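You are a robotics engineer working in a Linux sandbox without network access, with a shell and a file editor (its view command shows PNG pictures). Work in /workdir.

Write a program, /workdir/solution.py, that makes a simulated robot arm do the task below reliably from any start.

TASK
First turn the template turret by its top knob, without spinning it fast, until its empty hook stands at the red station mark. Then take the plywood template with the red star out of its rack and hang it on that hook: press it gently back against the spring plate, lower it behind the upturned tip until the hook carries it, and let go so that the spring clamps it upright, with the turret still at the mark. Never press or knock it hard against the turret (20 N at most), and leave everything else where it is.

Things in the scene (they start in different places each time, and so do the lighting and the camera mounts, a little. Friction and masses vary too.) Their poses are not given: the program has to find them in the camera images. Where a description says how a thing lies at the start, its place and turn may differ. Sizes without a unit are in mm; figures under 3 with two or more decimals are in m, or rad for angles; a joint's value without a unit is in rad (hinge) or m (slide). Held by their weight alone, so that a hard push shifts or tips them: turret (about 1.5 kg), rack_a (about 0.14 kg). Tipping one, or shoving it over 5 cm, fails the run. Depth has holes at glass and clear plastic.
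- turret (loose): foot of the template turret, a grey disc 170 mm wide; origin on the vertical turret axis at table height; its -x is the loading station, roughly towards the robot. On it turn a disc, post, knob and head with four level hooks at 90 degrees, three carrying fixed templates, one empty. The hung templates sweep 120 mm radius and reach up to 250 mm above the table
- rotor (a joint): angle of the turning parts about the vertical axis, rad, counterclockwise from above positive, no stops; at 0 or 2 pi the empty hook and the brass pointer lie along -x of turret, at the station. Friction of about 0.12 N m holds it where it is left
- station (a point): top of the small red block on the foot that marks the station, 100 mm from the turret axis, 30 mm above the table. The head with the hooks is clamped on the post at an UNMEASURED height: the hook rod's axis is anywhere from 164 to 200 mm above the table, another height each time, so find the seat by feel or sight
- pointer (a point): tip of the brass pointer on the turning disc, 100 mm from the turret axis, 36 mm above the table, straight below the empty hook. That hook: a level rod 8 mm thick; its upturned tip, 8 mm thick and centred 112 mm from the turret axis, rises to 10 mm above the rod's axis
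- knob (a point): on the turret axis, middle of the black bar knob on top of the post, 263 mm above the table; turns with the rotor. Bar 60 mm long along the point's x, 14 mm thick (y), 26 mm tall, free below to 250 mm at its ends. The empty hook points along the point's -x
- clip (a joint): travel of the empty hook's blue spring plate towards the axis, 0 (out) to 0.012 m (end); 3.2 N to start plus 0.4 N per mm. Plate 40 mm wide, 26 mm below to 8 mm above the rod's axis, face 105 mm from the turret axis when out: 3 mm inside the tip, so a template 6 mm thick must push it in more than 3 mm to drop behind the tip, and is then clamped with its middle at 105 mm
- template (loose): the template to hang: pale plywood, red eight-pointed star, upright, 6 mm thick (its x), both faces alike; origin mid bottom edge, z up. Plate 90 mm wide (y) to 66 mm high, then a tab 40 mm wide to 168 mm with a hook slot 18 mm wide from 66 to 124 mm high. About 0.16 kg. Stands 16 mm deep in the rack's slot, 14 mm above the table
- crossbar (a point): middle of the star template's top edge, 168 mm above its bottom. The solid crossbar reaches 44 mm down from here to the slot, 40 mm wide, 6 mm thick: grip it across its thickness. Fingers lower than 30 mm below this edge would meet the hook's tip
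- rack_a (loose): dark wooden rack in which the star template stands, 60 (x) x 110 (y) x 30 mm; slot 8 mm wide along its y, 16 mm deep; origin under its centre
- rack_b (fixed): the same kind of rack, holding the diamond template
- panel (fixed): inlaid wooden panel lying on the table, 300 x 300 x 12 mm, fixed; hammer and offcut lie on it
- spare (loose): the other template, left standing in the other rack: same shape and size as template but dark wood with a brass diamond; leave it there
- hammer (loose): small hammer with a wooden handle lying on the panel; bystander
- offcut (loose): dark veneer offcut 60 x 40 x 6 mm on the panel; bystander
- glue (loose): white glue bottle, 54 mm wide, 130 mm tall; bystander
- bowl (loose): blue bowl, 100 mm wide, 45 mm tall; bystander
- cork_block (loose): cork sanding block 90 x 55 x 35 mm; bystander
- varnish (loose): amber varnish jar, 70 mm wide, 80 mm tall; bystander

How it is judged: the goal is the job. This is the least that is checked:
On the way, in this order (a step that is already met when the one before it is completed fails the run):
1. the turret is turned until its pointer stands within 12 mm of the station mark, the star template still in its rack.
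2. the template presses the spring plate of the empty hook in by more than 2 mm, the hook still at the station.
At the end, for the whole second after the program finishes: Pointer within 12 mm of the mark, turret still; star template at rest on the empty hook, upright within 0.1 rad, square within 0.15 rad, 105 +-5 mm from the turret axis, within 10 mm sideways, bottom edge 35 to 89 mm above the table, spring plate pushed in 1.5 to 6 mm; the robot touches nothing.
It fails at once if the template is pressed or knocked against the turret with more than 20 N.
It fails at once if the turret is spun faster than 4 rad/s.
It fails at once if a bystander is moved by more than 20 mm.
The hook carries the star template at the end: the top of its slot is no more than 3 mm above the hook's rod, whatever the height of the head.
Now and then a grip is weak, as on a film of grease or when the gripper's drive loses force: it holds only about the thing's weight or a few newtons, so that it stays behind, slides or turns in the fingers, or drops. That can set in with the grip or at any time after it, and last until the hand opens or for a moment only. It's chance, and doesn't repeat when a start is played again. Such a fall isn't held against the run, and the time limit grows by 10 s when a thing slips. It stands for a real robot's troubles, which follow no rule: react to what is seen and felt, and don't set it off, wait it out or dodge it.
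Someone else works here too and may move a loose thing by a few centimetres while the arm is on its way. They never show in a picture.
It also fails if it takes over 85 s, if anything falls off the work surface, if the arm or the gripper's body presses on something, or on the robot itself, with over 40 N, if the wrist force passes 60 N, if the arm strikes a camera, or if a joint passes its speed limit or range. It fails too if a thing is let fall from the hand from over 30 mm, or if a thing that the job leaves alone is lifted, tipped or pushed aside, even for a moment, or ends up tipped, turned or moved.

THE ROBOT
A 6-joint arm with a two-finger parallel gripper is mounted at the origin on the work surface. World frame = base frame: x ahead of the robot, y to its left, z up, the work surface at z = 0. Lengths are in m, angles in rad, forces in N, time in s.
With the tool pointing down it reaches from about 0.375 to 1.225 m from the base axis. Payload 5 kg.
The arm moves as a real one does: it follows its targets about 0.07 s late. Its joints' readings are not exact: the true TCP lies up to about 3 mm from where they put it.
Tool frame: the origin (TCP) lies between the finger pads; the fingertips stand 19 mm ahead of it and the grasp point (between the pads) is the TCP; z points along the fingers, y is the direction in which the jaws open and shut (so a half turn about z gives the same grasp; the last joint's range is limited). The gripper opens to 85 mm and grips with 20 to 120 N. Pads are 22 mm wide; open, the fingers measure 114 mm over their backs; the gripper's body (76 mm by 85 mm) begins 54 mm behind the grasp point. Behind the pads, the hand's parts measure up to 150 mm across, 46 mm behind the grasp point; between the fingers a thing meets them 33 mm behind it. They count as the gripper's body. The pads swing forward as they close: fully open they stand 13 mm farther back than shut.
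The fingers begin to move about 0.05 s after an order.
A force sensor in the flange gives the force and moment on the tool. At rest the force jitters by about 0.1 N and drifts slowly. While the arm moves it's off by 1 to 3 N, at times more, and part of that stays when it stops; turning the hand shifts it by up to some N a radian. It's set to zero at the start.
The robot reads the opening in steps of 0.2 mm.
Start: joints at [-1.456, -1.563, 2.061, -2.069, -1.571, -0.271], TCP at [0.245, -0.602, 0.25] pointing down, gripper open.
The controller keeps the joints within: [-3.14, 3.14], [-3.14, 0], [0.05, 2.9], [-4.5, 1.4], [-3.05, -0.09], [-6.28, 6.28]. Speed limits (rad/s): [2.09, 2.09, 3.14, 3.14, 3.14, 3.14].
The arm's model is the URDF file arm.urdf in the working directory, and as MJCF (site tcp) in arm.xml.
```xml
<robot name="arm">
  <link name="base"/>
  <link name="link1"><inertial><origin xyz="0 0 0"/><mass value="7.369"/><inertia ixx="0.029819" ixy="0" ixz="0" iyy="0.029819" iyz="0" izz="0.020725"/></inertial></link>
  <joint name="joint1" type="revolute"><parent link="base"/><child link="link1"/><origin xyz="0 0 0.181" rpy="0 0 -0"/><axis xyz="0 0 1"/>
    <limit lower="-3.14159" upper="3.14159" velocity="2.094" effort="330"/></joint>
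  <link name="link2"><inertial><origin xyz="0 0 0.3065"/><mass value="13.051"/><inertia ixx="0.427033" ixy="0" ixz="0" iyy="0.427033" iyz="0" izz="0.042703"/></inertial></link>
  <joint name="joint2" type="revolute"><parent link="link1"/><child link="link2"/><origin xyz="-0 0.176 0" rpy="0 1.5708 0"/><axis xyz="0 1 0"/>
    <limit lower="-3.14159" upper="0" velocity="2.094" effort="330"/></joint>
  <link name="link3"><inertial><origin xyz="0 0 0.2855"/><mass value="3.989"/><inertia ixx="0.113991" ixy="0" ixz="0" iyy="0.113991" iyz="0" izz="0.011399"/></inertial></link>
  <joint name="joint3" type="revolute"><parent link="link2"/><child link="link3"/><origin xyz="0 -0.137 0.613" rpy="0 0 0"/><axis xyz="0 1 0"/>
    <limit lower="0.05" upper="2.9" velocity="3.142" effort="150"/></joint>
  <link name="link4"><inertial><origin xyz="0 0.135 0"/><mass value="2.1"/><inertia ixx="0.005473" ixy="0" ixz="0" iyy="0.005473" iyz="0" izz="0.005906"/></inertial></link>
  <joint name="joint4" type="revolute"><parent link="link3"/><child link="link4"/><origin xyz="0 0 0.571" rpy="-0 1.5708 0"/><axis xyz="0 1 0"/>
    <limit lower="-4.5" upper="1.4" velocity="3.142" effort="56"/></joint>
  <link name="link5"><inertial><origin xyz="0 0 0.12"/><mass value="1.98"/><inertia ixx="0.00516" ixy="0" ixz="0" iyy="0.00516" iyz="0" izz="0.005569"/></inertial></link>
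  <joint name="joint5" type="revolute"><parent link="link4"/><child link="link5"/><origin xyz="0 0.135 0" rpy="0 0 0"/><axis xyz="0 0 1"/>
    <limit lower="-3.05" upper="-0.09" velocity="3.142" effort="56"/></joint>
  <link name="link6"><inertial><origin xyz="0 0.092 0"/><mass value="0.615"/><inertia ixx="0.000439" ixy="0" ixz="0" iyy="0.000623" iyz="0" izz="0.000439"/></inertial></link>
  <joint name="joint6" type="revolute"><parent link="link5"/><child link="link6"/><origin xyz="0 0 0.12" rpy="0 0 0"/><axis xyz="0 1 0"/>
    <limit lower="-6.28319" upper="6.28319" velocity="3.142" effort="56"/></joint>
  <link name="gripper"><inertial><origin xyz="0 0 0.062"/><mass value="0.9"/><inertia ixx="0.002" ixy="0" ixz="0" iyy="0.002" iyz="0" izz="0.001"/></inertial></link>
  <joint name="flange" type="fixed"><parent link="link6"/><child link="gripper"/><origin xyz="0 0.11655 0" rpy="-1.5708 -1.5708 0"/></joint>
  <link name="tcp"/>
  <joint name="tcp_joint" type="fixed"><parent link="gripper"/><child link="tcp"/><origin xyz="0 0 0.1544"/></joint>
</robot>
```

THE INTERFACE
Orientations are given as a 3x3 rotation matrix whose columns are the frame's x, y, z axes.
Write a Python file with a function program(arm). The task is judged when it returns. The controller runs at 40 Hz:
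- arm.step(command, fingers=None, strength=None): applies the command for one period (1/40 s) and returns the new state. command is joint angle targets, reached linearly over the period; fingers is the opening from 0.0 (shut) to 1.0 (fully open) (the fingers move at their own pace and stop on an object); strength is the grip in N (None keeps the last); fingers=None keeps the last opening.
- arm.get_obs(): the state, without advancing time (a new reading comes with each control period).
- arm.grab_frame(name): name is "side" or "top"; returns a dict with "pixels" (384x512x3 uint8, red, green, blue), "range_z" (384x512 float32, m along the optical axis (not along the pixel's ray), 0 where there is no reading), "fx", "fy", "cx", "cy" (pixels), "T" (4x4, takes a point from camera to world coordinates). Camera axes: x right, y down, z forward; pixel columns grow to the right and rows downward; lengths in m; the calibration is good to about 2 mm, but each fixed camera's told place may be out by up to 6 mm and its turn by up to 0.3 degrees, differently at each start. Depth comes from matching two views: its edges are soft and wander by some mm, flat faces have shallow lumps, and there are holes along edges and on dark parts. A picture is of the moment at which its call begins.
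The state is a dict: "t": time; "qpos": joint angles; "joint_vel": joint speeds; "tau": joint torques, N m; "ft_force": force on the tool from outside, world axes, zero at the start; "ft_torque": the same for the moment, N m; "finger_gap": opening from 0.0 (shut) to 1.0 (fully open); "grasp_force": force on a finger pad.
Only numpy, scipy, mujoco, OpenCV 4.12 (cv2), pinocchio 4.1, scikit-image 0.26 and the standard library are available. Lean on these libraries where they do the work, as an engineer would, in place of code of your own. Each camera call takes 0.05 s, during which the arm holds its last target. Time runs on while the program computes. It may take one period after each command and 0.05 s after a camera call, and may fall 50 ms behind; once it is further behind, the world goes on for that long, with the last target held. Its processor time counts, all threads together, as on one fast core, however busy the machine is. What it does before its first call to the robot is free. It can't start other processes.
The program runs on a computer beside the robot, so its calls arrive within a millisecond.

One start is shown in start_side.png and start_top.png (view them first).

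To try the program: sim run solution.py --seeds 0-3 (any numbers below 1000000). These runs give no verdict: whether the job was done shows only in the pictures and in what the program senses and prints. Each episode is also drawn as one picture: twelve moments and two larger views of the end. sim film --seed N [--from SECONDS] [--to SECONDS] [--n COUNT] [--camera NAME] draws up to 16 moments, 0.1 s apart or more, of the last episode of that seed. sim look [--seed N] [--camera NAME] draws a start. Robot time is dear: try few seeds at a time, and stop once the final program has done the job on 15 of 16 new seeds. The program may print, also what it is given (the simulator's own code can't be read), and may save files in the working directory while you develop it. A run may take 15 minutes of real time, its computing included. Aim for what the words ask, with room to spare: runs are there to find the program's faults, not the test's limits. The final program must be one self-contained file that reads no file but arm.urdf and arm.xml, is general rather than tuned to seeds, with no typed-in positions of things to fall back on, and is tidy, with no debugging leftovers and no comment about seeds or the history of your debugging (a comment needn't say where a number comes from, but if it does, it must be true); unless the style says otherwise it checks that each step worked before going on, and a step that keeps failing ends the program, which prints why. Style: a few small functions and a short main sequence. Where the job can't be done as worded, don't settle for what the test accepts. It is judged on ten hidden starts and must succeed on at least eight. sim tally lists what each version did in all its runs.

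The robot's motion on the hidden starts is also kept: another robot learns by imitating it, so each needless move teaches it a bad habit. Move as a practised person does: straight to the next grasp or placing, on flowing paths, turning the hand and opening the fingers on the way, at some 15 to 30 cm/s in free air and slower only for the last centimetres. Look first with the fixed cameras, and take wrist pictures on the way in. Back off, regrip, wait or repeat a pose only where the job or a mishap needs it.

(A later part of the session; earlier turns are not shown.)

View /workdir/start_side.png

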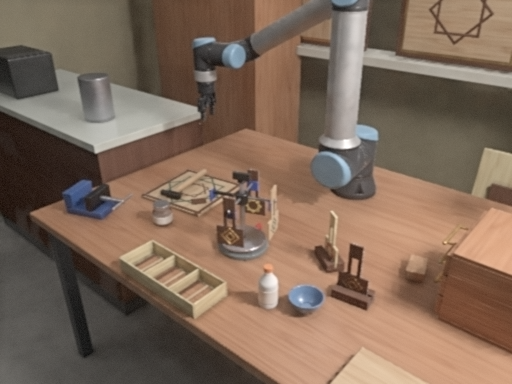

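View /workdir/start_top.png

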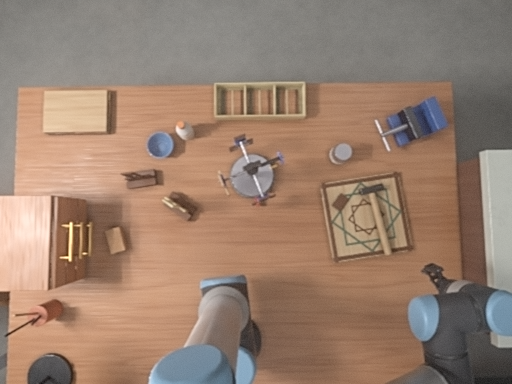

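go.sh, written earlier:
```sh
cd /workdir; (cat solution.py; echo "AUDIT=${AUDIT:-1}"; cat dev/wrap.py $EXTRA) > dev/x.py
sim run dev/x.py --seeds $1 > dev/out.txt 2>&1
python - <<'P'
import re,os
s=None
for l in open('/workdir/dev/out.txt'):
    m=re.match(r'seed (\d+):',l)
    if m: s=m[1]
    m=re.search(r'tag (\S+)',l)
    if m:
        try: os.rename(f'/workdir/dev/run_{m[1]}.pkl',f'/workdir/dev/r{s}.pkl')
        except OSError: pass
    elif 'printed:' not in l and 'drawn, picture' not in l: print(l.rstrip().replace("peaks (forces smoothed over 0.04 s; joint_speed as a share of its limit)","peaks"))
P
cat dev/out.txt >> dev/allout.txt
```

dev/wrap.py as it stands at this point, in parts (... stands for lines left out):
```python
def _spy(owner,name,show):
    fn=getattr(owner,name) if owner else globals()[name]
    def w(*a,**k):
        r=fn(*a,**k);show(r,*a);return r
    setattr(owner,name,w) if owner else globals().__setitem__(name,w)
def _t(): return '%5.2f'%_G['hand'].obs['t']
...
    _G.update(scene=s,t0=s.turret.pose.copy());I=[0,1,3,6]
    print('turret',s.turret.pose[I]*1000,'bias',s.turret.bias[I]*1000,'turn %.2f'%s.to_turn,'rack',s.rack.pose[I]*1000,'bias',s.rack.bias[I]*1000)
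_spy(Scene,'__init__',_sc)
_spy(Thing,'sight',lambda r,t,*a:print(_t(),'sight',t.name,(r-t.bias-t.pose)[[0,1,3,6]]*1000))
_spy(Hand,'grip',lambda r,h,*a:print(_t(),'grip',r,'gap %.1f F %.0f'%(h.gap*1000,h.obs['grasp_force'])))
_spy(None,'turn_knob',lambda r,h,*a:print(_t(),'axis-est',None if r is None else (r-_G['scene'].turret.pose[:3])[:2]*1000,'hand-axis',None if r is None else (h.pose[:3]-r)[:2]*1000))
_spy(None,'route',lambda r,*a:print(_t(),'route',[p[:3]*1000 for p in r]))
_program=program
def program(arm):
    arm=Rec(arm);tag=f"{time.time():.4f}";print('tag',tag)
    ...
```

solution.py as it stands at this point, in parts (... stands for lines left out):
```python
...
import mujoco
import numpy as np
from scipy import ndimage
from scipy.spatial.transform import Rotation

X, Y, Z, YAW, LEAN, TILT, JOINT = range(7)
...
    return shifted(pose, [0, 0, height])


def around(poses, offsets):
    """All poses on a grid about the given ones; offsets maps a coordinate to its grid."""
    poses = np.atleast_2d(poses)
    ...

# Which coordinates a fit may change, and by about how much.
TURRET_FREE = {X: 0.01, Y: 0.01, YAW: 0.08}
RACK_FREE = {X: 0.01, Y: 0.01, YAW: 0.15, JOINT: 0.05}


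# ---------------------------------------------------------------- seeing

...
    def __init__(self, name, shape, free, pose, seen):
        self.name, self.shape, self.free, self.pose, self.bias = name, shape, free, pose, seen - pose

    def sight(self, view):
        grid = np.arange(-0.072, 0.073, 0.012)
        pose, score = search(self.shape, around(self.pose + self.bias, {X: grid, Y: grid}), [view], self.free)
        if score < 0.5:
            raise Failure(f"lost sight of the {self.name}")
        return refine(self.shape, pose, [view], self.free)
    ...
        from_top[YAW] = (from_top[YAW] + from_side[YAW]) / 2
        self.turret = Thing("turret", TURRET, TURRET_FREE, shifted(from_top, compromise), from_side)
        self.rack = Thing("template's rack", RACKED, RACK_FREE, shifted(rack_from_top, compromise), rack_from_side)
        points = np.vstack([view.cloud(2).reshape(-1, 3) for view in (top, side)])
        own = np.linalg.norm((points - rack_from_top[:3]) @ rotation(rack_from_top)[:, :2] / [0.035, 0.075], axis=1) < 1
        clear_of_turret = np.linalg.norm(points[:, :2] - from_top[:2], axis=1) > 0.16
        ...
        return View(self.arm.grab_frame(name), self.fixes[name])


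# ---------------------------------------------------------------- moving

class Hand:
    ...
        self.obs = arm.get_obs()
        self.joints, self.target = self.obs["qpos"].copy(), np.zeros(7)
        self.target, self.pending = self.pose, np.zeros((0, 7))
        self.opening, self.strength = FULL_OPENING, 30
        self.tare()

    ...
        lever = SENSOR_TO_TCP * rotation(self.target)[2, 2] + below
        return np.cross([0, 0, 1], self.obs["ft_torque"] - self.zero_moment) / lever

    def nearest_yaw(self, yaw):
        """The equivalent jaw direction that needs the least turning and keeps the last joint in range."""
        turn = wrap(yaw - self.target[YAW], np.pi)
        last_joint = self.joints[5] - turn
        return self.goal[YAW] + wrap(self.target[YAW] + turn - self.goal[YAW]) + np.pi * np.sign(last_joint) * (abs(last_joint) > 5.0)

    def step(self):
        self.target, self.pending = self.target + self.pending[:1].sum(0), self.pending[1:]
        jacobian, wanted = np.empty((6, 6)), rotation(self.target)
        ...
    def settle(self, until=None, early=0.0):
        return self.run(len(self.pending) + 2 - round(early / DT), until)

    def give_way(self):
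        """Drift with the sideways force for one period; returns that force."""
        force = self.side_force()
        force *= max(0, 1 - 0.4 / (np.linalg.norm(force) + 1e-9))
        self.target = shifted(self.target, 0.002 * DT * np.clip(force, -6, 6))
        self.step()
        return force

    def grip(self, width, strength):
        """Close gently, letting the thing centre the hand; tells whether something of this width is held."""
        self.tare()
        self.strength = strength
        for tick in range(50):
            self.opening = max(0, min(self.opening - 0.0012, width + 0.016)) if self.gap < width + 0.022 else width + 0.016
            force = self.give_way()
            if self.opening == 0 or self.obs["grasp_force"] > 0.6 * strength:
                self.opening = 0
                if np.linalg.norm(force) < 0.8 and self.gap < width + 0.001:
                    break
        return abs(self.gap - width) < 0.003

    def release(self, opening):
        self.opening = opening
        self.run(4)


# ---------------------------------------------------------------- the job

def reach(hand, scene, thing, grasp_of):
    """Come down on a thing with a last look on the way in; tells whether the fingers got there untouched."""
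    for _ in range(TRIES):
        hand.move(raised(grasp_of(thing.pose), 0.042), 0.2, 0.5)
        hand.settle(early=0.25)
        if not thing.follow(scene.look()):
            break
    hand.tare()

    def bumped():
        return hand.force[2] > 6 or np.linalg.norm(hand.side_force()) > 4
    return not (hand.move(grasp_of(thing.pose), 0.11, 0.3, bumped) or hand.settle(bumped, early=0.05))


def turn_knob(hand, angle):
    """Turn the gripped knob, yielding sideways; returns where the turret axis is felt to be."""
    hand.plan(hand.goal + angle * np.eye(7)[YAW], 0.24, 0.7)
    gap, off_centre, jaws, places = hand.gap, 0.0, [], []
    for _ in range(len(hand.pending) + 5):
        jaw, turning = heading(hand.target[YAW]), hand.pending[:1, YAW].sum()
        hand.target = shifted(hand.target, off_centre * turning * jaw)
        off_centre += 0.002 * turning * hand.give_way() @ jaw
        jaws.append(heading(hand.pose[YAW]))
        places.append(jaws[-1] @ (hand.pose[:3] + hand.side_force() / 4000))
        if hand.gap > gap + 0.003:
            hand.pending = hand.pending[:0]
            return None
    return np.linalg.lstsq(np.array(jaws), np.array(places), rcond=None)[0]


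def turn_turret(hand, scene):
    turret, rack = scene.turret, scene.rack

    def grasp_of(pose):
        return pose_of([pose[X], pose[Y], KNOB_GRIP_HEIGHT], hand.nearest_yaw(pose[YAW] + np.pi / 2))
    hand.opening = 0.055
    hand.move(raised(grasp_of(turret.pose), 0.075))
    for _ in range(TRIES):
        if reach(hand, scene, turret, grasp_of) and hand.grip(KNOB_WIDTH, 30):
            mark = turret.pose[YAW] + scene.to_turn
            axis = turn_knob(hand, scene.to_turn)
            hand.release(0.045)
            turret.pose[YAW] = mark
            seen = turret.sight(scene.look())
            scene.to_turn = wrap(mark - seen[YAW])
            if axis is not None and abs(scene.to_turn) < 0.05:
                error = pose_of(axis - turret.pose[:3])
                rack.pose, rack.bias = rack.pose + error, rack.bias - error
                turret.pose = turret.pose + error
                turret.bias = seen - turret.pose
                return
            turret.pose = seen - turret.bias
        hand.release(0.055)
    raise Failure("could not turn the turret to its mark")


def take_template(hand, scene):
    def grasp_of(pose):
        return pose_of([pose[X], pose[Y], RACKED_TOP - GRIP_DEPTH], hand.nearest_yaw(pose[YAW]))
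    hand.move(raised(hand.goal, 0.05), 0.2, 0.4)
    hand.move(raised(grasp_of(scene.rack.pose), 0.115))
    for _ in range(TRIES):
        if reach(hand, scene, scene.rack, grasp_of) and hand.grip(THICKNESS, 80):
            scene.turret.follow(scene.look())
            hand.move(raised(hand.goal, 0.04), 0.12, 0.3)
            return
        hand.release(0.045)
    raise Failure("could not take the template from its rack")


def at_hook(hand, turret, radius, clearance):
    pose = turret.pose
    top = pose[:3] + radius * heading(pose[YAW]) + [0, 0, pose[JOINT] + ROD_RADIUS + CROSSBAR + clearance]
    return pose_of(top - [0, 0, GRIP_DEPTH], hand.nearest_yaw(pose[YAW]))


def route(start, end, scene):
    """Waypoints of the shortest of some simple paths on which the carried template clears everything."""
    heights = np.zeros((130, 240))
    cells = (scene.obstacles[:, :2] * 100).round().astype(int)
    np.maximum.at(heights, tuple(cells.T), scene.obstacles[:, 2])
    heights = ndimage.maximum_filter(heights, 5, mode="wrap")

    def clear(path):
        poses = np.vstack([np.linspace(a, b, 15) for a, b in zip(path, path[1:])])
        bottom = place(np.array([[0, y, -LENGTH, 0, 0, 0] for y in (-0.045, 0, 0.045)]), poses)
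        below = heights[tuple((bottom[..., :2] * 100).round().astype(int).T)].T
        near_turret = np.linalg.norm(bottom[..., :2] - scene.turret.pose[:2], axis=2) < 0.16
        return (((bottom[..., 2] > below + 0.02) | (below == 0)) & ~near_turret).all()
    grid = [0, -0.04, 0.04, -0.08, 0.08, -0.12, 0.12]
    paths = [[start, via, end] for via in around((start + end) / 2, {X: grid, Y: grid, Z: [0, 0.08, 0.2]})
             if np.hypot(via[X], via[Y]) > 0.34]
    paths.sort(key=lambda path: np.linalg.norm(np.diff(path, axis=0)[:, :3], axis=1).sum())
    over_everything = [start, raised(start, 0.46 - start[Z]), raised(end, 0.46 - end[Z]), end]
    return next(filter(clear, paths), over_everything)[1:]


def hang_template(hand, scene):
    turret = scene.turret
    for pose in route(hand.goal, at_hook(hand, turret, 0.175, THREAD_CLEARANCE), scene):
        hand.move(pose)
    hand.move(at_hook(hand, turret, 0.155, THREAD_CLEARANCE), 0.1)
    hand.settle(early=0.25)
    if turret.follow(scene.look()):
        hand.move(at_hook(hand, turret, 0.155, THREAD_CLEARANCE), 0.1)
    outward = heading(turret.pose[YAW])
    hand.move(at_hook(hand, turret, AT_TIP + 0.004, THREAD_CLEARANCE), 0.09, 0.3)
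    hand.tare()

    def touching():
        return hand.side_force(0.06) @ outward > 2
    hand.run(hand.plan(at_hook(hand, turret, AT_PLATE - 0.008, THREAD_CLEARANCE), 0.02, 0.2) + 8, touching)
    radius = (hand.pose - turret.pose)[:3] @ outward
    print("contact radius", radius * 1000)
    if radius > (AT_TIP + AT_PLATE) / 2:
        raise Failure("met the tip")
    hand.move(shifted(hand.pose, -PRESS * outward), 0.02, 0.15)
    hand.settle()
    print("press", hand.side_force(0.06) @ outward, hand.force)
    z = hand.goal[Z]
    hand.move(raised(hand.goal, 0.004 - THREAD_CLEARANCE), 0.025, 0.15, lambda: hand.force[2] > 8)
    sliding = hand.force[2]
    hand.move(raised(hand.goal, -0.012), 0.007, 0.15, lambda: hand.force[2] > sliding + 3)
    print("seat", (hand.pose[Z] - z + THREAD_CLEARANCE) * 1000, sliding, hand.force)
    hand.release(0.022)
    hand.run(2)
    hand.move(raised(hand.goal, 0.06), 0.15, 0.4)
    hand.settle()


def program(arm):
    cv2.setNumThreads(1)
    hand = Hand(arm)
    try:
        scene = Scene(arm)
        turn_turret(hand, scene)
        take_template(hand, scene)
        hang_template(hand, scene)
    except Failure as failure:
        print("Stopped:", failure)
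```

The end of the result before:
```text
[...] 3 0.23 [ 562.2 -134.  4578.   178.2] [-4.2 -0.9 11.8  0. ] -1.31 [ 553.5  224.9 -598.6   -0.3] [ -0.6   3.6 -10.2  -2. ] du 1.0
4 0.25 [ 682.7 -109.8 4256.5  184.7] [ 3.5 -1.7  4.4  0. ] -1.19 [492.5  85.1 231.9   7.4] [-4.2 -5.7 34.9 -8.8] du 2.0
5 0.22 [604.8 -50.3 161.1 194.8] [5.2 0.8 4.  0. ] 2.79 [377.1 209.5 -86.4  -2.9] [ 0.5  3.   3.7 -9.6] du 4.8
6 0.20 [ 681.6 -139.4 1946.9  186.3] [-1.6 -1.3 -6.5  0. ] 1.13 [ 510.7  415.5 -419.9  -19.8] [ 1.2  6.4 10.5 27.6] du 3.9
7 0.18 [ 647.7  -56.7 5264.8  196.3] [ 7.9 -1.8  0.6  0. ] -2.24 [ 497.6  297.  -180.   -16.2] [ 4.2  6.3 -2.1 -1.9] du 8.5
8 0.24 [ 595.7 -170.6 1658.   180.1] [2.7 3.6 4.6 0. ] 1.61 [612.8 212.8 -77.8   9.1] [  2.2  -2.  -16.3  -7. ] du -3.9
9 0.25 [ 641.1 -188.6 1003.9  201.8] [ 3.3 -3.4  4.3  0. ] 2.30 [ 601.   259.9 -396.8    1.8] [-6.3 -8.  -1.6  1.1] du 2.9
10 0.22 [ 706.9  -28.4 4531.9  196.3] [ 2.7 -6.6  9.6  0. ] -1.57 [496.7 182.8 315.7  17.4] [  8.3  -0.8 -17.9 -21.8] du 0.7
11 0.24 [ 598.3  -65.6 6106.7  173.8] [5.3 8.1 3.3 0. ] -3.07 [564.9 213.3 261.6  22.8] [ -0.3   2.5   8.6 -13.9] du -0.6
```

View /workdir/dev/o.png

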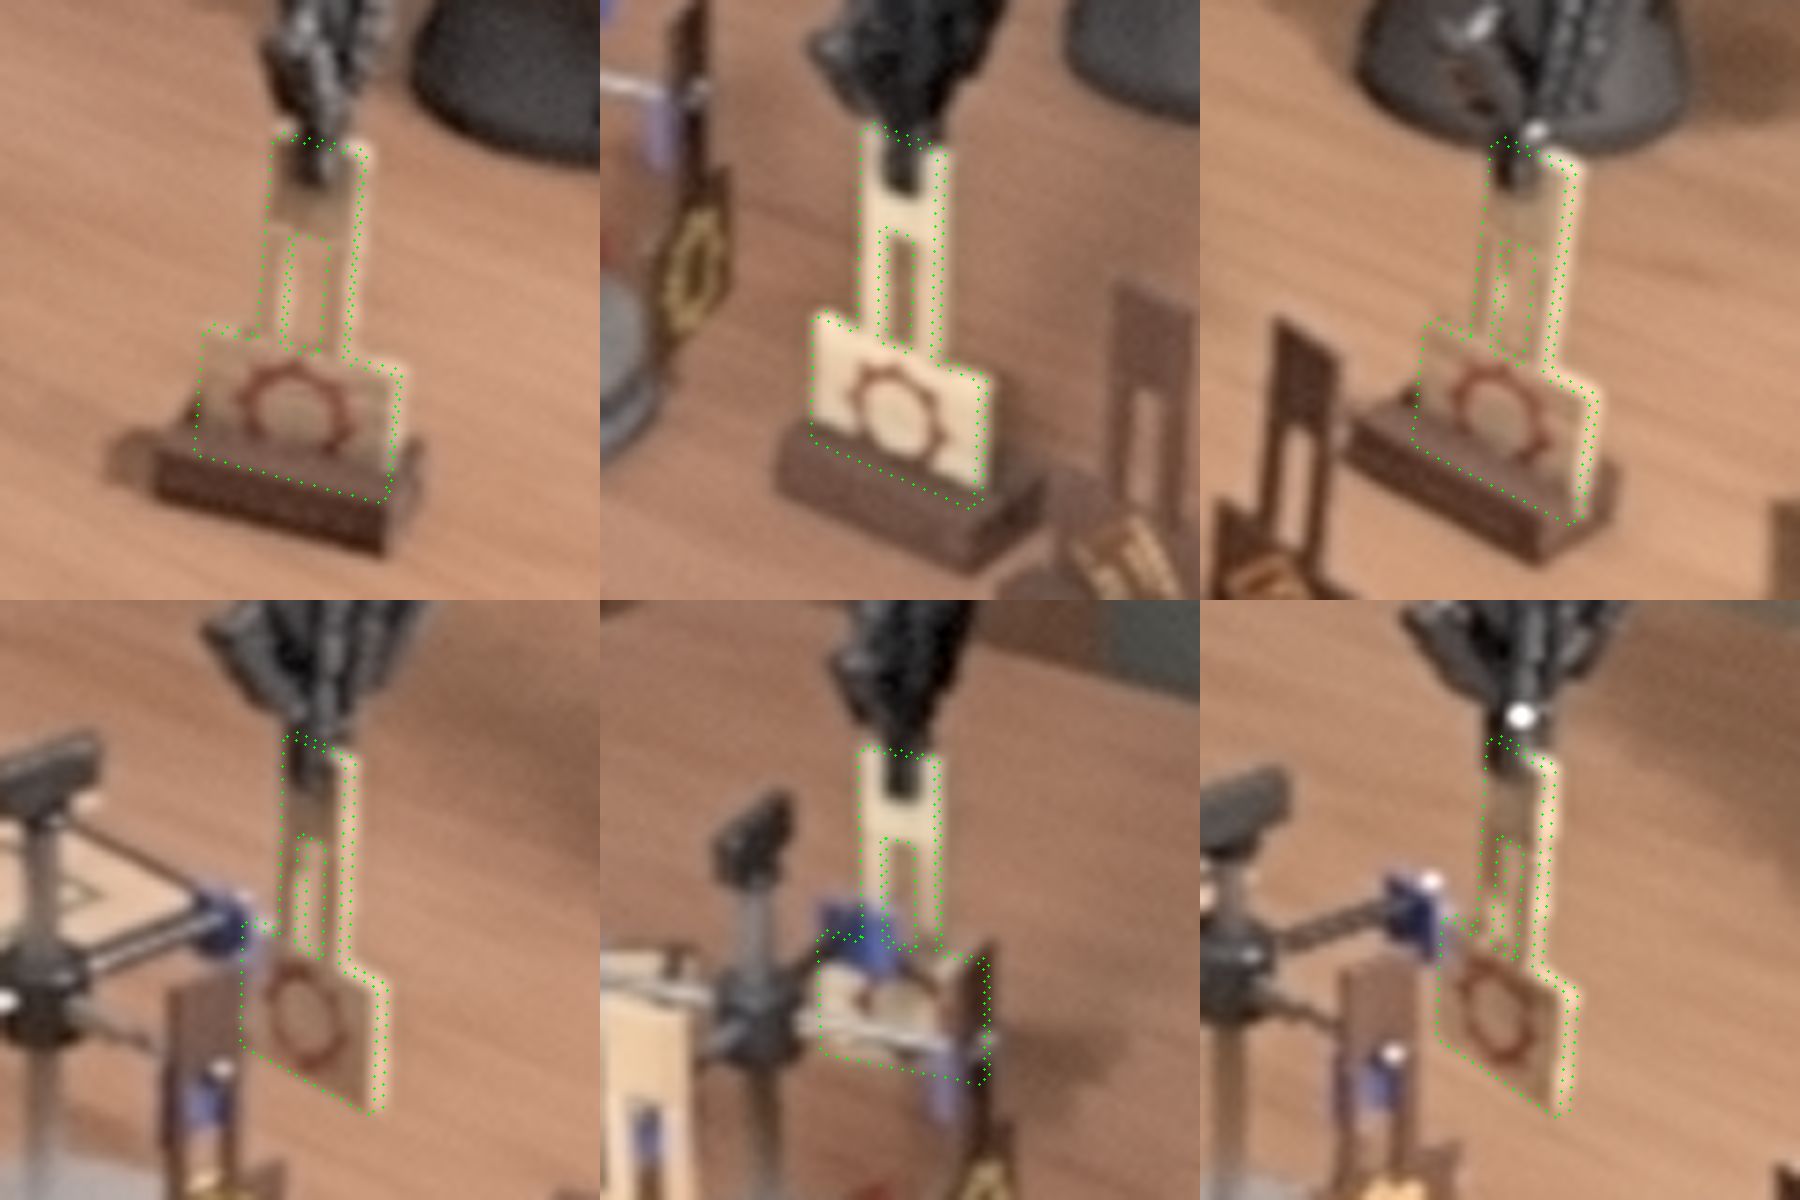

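```bash
cd /workdir; python - <<'E'
s=open('solution.py').read()
s=s.replace("from scipy.spatial.transform","from scipy.spatial import KDTree\nfrom scipy.spatial.transform")
s=s.replace('''def around(poses''','''def compose(frame, pose):
    """The world pose of a pose given in a frame."""
    angles = Rotation.from_matrix(rotation(frame) @ rotation(pose)).as_euler("ZYX")
    return pose_of(frame[:3] + rotation(frame) @ pose[:3], *angles)


def inverse(pose):
    back = rotation(pose).T
    return pose_of(-back @ pose[:3], *Rotation.from_matrix(back).as_euler("ZYX"))


def around(poses''')
s=s.replace('''JOINT: 0.05}
''','''JOINT: 0.05}
HELD_FREE = {JOINT: 0.006, Z: 0.006, TILT: 0.03}
''')
a=s.index('''        points = np.vstack([view.cloud(2)'''); b=s.index("# ---------------------------------------------------------------- moving")
s=s[:a]+'''        points = top.cloud().reshape(-1, 3)
        self.obstacles = points[in_reach(points) & (points[:, 2] > 0.052)
                                & (np.linalg.norm(points[:, :2] - from_top[:2], axis=1) > 0.15)
                                & (np.linalg.norm(points[:, :2] - rack_from_top[:2], axis=1) > 0.065)]

    def look(self, name="side"):
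        return View(self.arm.grab_frame(name), self.fixes[name])

    def at_mark(self):
        """Check the turned turret from above; where the arm hides the mark, the earlier estimate stands."""
        top, pose = self.look("top"), self.turret.pose
        uv, distance = top.project(np.array([[pose[:3] + 0.1 * heading(pose[YAW] + a) for a in (-0.4, 0, 0.4)]]))
        if (distance - sample(top.depth, uv) > 0.3)[sample(top.depth, uv) > 0].any():
            return True
        pose = search(TURRET_FROM_ABOVE, pose[None], [top], TURRET_FREE)[0]
        pose = refine(TURRET_FROM_ABOVE, pose, [top], TURRET_FREE)
        self.to_turn = wrap(find_mark(top, pose) - pose[YAW])
        return abs(self.to_turn) < 0.075

    def template_near(self, view, pose, grid):
        """Fit the template within the plane of the given pose; returns the pose found and its agreement."""
        bias = self.turret.bias[:3]
        found, score = search(TEMPLATE, around(shifted(pose, bias), grid), [view], HELD_FREE)
        found = refine(TEMPLATE, found, [view], HELD_FREE)
        return pose_of(found[:3] - bias + found[JOINT] * rotation(found)[:, 1], *found[YAW:JOINT]), score


'''+s[b:]
a=s.index('    def nearest_yaw'); b=s.index('    def step(self)')
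s=s[:a]+'''    def nearest(self, pose):
        """This pose or its twin with the fingers swapped: the one with less turning that keeps the last joint in range."""
        yaw = self.goal[YAW] + wrap(pose[YAW] - self.goal[YAW], np.pi)
        last_joint = self.joints[5] - (yaw - self.target[YAW])
        yaw += np.pi * np.sign(last_joint) * (abs(last_joint) > 5.0)
        return pose_of(pose[:3], yaw, *pose[LEAN:JOINT] * np.round(np.cos(yaw - pose[YAW])))

'''+s[b:]
a=s.index('    def give_way')
s=s[:a]+'''    def give_way(self):
        """Drift with the sideways force for one period, and lean lightly on what is gripped; returns that force."""
        force, gripping = self.side_force(), self.obs["grasp_force"] > 10
        force *= max(0, 1 - 0.3 / (np.linalg.norm(force) + 1e-9))
        force[2] = gripping * (self.force[2] - np.clip(self.force[2], 2, 6))
        self.target = shifted(self.target, (0.0009 if gripping else 0.005) * DT * np.clip(force, -5, 5))
        self.step()
        return force

    def grip(self, width, strength):
        """Close gently, letting the thing centre the hand; tells whether something of this width is held."""
        self.strength = strength
        self.run(20, lambda: self.gap < self.opening + 0.003)
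        self.tare()
        for _ in range(60):
            closed = self.obs["grasp_force"] > 0.6 * strength or self.gap < width - 0.001
            self.opening = 0.0 if closed else max(0.0, self.opening - 0.001)
            if np.linalg.norm(self.give_way()[:2]) < 1.5 and closed:
                break
        self.width = width
        return abs(self.gap - width) < 0.003

    def empty(self):
        return self.gap < self.width / 3

    def release(self, opening):
        self.opening = opening
        self.run(4)


# ---------------------------------------------------------------- the job

def grasp(hand, scene, thing, grasp_of, width, strength, meanwhile=lambda: True):
    """Come down on a thing and grip it, looking on the way in and on arrival in case it has been moved."""
    def bumped():
        return hand.force[2] > 6 or np.linalg.norm(hand.side_force()) > 4

    for _ in range(TRIES):
        hand.opening = width + 0.04
        hand.move(raised(grasp_of(thing.pose), 0.042), 0.2, 0.5)
        hand.settle(early=0.25)
        if thing.follow(scene.look()):
            continue
        hand.tare()
        blocked = hand.move(grasp_of(thing.pose), 0.11, 0.3, bumped) or hand.settle(bumped, early=0.15)
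        if not (thing.follow(scene.look()) or blocked):
            hand.opening = width + 0.016
            if not meanwhile():
                return False
            if hand.grip(width, strength):
                return True
            hand.release(width + 0.04)
        hand.move(raised(hand.goal, grasp_of(thing.pose)[Z] + 0.042 - hand.goal[Z]), 0.15, 0.3)
    raise Failure(f"could not get a grip at the {thing.name}")


def turn_knob(hand, angle):
    """Turn the gripped knob, yielding sideways; returns where the axis is felt to be, or None if the grip gave way."""
    hand.plan(hand.goal + angle * np.eye(7)[YAW], 0.24, 0.7)
    gap, off_centre, jaws, places = hand.gap, 0.0, [], []
    for _ in range(len(hand.pending) + 3):
        jaw, turning = heading(hand.target[YAW]), hand.pending[:1, YAW].sum()
        hand.target = shifted(hand.target, off_centre * turning * jaw)
        off_centre += 0.002 * turning * hand.give_way() @ jaw
        jaws.append(heading(hand.pose[YAW]))
        places.append(jaws[-1] @ (hand.pose[:3] + hand.side_force() / 8000))
        if hand.gap > gap + 0.003:
            hand.pending = hand.pending[:0]
            return None
    return np.linalg.lstsq(np.array(jaws), np.array(places), rcond=None)[0]


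def turn_turret(hand, scene):
    turret, rack = scene.turret, scene.rack

    def grasp_of(pose):
        return hand.nearest(pose_of([pose[X], pose[Y], KNOB_GRIP_HEIGHT], pose[YAW] + np.pi / 2))
    hand.opening = KNOB_WIDTH + 0.04
    hand.move(raised(grasp_of(turret.pose), 0.075))
    for _ in range(TRIES):
        grasp(hand, scene, turret, grasp_of, KNOB_WIDTH, 30)
        angle = scene.to_turn
        axis = turn_knob(hand, angle)
        hand.opening = KNOB_WIDTH + 0.032
        turret.pose[YAW] += angle
        seen = turret.sight(scene.look(), turns=[0] if axis is not None else np.linspace(-angle, 0, 30))
        scene.to_turn = wrap(turret.pose[YAW] - seen[YAW])
        hand.run(2)
        hand.move(raised(hand.goal, 0.05), 0.2, 0.4)
        if axis is not None and abs(angle) > 0.7:
            error = pose_of(axis - turret.pose[:3])
            rack.pose, rack.bias = rack.pose + error, rack.bias - error
            turret.pose = turret.pose + error
            turret.bias[:3] = (seen - turret.pose)[:3]
        if abs(scene.to_turn) < 0.05:
            return
        turret.pose = seen - turret.bias
    raise Failure("could not turn the turret to its mark")


def take_from_rack(hand, scene):
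    """Grip the crossbar and draw the template out of the slot, provided the turret is seen to be at its mark."""
    def grasp_of(pose):
        return hand.nearest(pose_of([pose[X], pose[Y], RACKED_TOP - GRIP_DEPTH], pose[YAW]))
    for _ in range(TRIES):
        if np.linalg.norm((hand.goal - scene.rack.pose)[:2]) > 0.05:
            hand.move(raised(grasp_of(scene.rack.pose), 0.115))
        if grasp(hand, scene, scene.rack, grasp_of, THICKNESS, 60, scene.at_mark):
            hand.move(raised(hand.goal, 0.048), 0.12, 0.3)
            return pose_of([0, 0, GRIP_DEPTH])
        hand.move(raised(hand.goal, 0.15))
        turn_turret(hand, scene)
    raise Failure("the turret does not stay at its mark")


def on_hook(turret, radius=CLAMPED, clearance=0.0):
    """Pose of the template square to the empty hook, with the top of its slot this far above the rod."""
    pose = turret.pose
    top = pose[:3] + radius * heading(pose[YAW]) + [0, 0, pose[JOINT] + ROD_RADIUS + CROSSBAR + clearance]
    return pose_of(top, pose[YAW])


def holding(hand, template, held):
    """The hand pose that puts the held template at the given pose, with either face forward."""
    options = [compose(template + turn * np.eye(7)[YAW], inverse(held)) for turn in (0, np.pi)]
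    pose = max(options, key=lambda option: np.cos(hand.nearest(option)[YAW] - option[YAW]))
    pose[YAW] = hand.nearest(pose)[YAW]
    return pose


def route(start, end, held, scene):
    """Waypoints of a short path on which the carried template keeps clear of the turret and other tall things."""
    tall = np.vstack([scene.obstacles, place(TURRET.edges[::4], scene.turret.pose)])
    tree, tops = KDTree(tall[:, :2]), np.where(np.arange(len(tall)) < len(scene.obstacles), 0.19, 0.28)
    bottom_edge = np.array([[*compose(held, pose_of([0, y, -LENGTH]))[:3], 0, 0, 0] for y in (-0.045, 0, 0.045)])
    grid = np.linspace(-0.12, 0.12, 7)
    vias = around((start + end) / 2, {X: grid, Y: grid, Z: [0]})
    paths = [[start, (start + via) / 2, via, end] for via in vias if np.hypot(via[X], via[Y]) > 0.35]
    paths += [[start, raised(start, height), raised(start + share * (end - start), height), end]
              for height in (0.17, 0.26) for share in (0.5, 0.75, 1)]
    paths = np.array(paths)
    poses = np.linspace(paths[:, :-1], paths[:, 1:], 8, axis=2).reshape(-1, 7)
    points = place(bottom_edge, poses).reshape(len(paths), -1, 3)[:, 6:]
    distance, nearest = tree.query(points[..., :2])
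    room = np.maximum(distance, points[..., 2] - tops[nearest]).min(1)
    length = np.linalg.norm(np.diff(paths, axis=1)[..., :3], axis=2).sum(1)
    return paths[np.argmin(length + 15 * np.maximum(0.04 - room, 0))][1:]


def carry(hand, scene, held):
    """Bring the template before the hook; tells whether it is still in the hand."""
    path = route(hand.goal, holding(hand, on_hook(scene.turret, 0.175, THREAD_CLEARANCE), held), held, scene)
    return not any(hand.move(pose, until=hand.empty) for pose in path)


def thread(hand, scene, held):
    """Pass the slot over the hook's tip until the template meets the spring plate; tells whether it did."""
    turret, nudge = scene.turret, np.zeros(3)

    def before_hook(radius):
        return shifted(holding(hand, on_hook(turret, radius, THREAD_CLEARANCE), held), nudge)

    def touching():
        return hand.side_force(0.06) @ outward > 2 or hand.empty()

    for _ in range(TRIES):
        hand.move(before_hook(0.15), 0.1, 0.5)
        hand.settle(early=0.2)
        if hand.empty():
            return False
        hand.tare()
        at, view = hand.pose, scene.look()
        turret.follow(view)
        grid = {Z: [0, -0.008, -0.016, 0.008], JOINT: [0, -0.008, 0.008], TILT: [0, -0.08, 0.08]}
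        held = compose(inverse(at), scene.template_near(view, compose(at, held), grid)[0])
        outward = heading(turret.pose[YAW])
        if np.linalg.norm((before_hook(0.15) - hand.goal)[:3]) > 0.012:
            continue
        met = (hand.move(before_hook(AT_TIP + 0.004), 0.08, 0.3, touching)
               or hand.move(before_hook(AT_PLATE - 0.008), 0.02, 0.2, touching))
        past_plate = (before_hook(AT_PLATE) - hand.pose)[:3] @ outward
        if met and not hand.empty() and past_plate > (AT_PLATE - AT_TIP) / 2:
            return True
        if met:
            # A rail of the slot met the tip; the twist on the wrist tells which one.
            sideways = np.cross([0, 0, 1], outward)
            twist = (hand.obs["ft_torque"] - hand.zero_moment)[2] / max(hand.side_force(0.06) @ outward, 1)
            nudge += 0.004 * sideways * np.sign(-twist - rotation(hand.pose) @ held[:3] @ sideways)
    raise Failure("could not pass the slot over the hook")


def seat(hand, scene):
    """Press the spring plate in and lower the template behind the tip; tells whether the rod was felt to carry it."""
    outward = heading(scene.turret.pose[YAW])
    hand.move(shifted(hand.goal, -(PRESS + (hand.goal - hand.pose)[:3] @ outward) * outward), 0.02, 0.15)
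    hand.settle(early=0.1)
    if hand.move(raised(hand.goal, 0.005 - THREAD_CLEARANCE), 0.022, 0.15, lambda: hand.force[2] > 7):
        return False
    sliding = hand.force[2]
    return hand.move(raised(hand.goal, -0.012), 0.007, 0.15, lambda: hand.force[2] > sliding + 3)


def hang_template(hand, scene):
    held = take_from_rack(hand, scene)
    if not (carry(hand, scene, held) and thread(hand, scene, held)):
        raise Failure("lost the template")
    felt = seat(hand, scene)
    hand.release(hand.width + 0.016)
    hand.move(raised(hand.goal, 0.055), 0.15, 0.4)
    hand.settle()
    view = scene.look()
    scene.turret.follow(view)
    pose, score = scene.template_near(view, on_hook(scene.turret), {})
    print("final", felt, compose(inverse(on_hook(scene.turret)), pose) * 1000, score)


def program(arm):
    cv2.setNumThreads(1)
    hand = Hand(arm)
    try:
        scene = Scene(arm)
        turn_turret(hand, scene)
        hang_template(hand, scene)
    except Failure as failure:
        print("Stopped:", failure)
'''
s=s.replace('''    def sight(self, view):
        grid = np.arange(-0.072, 0.073, 0.012)
        pose, score = search(self.shape, around(self.pose + self.bias, {X: grid, Y: grid}), [view], self.free)
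''','''    def sight(self, view, turns=(0,)):
        """The side camera's fit, sought some centimetres around, or over the given turns."""
        grid = np.arange(-0.072, 0.073, 0.012) if len(turns) == 1 else [0]
        poses = around(self.pose + self.bias, {X: grid, Y: grid, YAW: turns})
        pose, score = search(self.shape, poses, [view], self.free)
''')
s=s.replace("self.opening, self.strength = FULL_OPENING, 30","self.opening, self.strength, self.width = FULL_OPENING, 30, 0.0")
s=s.replace("        self.run(20, lambda: self.gap < self.opening + 0.003)\n","        self.settle()\n")
open('solution.py','w').write(s)
w=open('dev/wrap.py').read()
w=w.replace("r=fn(*a,**k);show(r,*a)","r=fn(*a,**k);show(r,*a)").replace("_program=program","""_spy(Scene,'at_mark',lambda r,s:print(_t(),'at_mark',r,'%.1f mm'%(s.to_turn*100)))
_spy(Scene,'template_near',lambda r,s,v,p,g:print(_t(),'template_near',compose(inverse(p),r[0])[[1,2,5]]*1000,'%.2f'%r[1]))
def _th(r,h,s,*a):
    _G['z']=h.pose[2];print(_t(),'thread',r,'radius %.1f'%((h.pose-s.turret.pose)[:3]@heading(s.turret.pose[YAW])*1000))
_spy(None,'thread',_th)
_spy(None,'seat',lambda r,h,s:print(_t(),'seat',r,'dz %.1f'%((h.pose[2]-_G['z']+THREAD_CLEARANCE)*1000),h.force))
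_program=program""")
w=w.replace("_spy(Thing,'sight',lambda r,t,*a:print(_t(),'sight',t.name,(r-t.bias-t.pose)[[0,1,3,6]]*1000))","_spy(Thing,'sight',lambda r,t,*a:(abs(r-t.bias-t.pose)[[0,1,3]]>[.0015,.0015,.02]).any() and print(_t(),'sight',t.name,(r-t.bias-t.pose)[[0,1,3,6]]*1000))")
open('dev/wrap.py','w').write(w)
E
bash dev/go.sh 0-3; python dev/plot.py 0 2 3; python dev/audit.py 0 1 2 3
```

View /workdir/dev/o.png

View /workdir/dev/a.png

```text
seed 0: ran (19.57 s, 0.19 s of it while the program computed)
  peaks: {'wrist_N': 9.13, 'joint_speed': 0.47}
    turret [ 644.8  -72.8 1414.1  170.4] bias [-1.3 -0.4  2.   0. ] turn 1.61 rack [452.4 120.8 281.8   7.2] bias [ -4.1  -4.1   3.3 -19.9]
     4.87 grip True gap 13.1 F 31
     6.69 axis-est [-2.5  3.7] hand-axis [ 2.9 -0.3]
     9.37 at_mark True 2.1 mm
    10.34 grip True gap 4.7 F 59
    10.74 route [array([454.3,  81.2, 225.6]), array([459. ,  38. , 226.2]), array([468.5, -48.4, 227.4])]
    12.02 template_near [ -1.6   4.6 -14.6] 0.48
    13.32 thread True radius 108.1
    14.84 seat True dz 0.3 [-7.   1.   7.9]
    15.74 template_near [-2.   1.   3.1] -0.04
    final True [ 0.  -2.   1.   0.   0.   3.1  0. ] -0.03602200949733908
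    15.74 END
    audit top-robot [ 4.2 -1.8 -1.3]
seed 1: ran (28.25 s, 0.2 s of it while the program computed)
  peaks: {'wrist_N': 5.36, 'joint_speed': 0.48}
    turret [ 534.   -86.8 5672.7  181.3] bias [ 4.2  0.6 10.3  0. ] turn -2.28 rack [487.4 119.5 -30.8   4.2] bias [  4.4   0.  -36.4  24.9]
     4.55 grip True gap 13.1 F 31
     6.83 axis-est [ 0.8 -1.4] hand-axis [1.3 0.3]
     9.25 sight template's rack [-0.7  2.  14.2 67.5]
     9.25 at_mark False -123.0 mm
    12.50 grip True gap 13.1 F 30
    14.07 axis-est [-0.1 -0.1] hand-axis [ 0.1 -0. ]
    16.50 sight template's rack [-0.2  1.6 -3.2 55.4]
    16.50 at_mark False 119.7 mm
    19.75 grip True gap 13.1 F 30
    21.30 axis-est [0.  0.1] hand-axis [-0.  0.]
    23.73 sight template's rack [-0.4  1.7  1.4 58.4]
    Stopped: the red station mark is not in sight
    23.73 END
    audit top-robot [-1.2  1.7 -5. ]
seed 2: ran (20.92 s, 0.15 s of it while the program computed)
  peaks: {'wrist_N': 8.15, 'joint_speed': 0.51}
    turret [605.1 -50.1 158.5 196.1] bias [6.8 2.  1.9 0. ] turn 2.79 rack [377.5 209.7 -86.3  -2.5] bias [  0.3   2.7   2.  -10.7]
     4.75 grip True gap 13.1 F 30
     7.38 axis-est [-4.5 -0.3] hand-axis [-4.2  0.7]
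    10.28 at_mark True 5.5 mm
    11.35 grip True gap 4.7 F 59
    11.78 route [array([386.4, 152.8, 232. ]), array([400.6,  96.3, 239. ]), array([428.8, -16.9, 253.1])]
    13.25 template_near [ 6.7  5.1 16.5] 0.55
    14.62 thread True radius 107.4
    16.30 seat True dz -0.8 [-6.1  0.9  5.6]
    17.20 template_near [-1.3 -0.2  3.8] -0.03
    final True [ 0.  -1.3 -0.2  0.   0.   3.8  0. ] -0.025464053858410232
    17.20 END
    audit top-robot [ 2.6 -1.2 19.3]
seed 3: ran (28.87 s, 0.15 s of it while the program computed)
  peaks: {'wrist_N': 9.99, 'joint_speed': 0.47}; upsets: ['turret was moved 25 mm at 3.2 s']
    turret [ 562.2 -134.  4577.8  178.1] bias [-4.2 -0.9 11.6  0. ] turn -1.31 rack [ 553.5  224.9 -598.5   -0.3] bias [ -0.5   3.7 -10.6  -1.9]
     3.48 sight turret [-13.8  20.6  -5.7   0. ]
     5.88 grip True gap 13.1 F 31
     7.50 axis-est [ 1.5 -0.7] hand-axis [0.1 0. ]
     7.50 sight turret [ 2.3 -0.4 -0.2  0. ]
    10.40 at_mark False -11.7 mm
    14.12 grip True gap 13.1 F 30
    14.97 axis-est [ 0. -0.] hand-axis [-0. -0.]
    14.97 sight turret [-1.6 -0.2  2.4  0. ]
    17.88 at_mark True -1.9 mm
    19.10 grip True gap 4.7 F 59
    19.52 route [array([489.3,  99.8, 227.5]), array([424.5, -25.1, 230. ]), array([ 374.8, -114.9,  235.1])]
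    21.55 template_near [ 0.7 -1.2 -6.9] 0.14
    22.90 thread True radius 107.4
    24.43 seat True dz 0.3 [-6.3  0.9  6.4]
    25.32 template_near [-1.8  1.7 20.2] 0.01
    final True [ 0.  -1.8  1.7  0.   0.  20.2  0. ] 0.008805880153721024
    25.32 END
    audit top-robot [ 0.8 -1.6 17.1]
4 run
0 score 0.52 radial 105.4 lateral -1.1 gap above rod 1.6 tilt -0.011 mark off 1.0 mm
1 score -0.19 radial 102.6 lateral 3.5 gap above rod -3.7 tilt 0.007 mark off -8.0 mm
2 score 0.44 radial 104.7 lateral -3.1 gap above rod 0.1 tilt 0.011 mark off 2.8 mm
3 score -0.01 radial 104.8 lateral -0.7 gap above rod 0.5 tilt 0.016 mark off 38.1 mm
```

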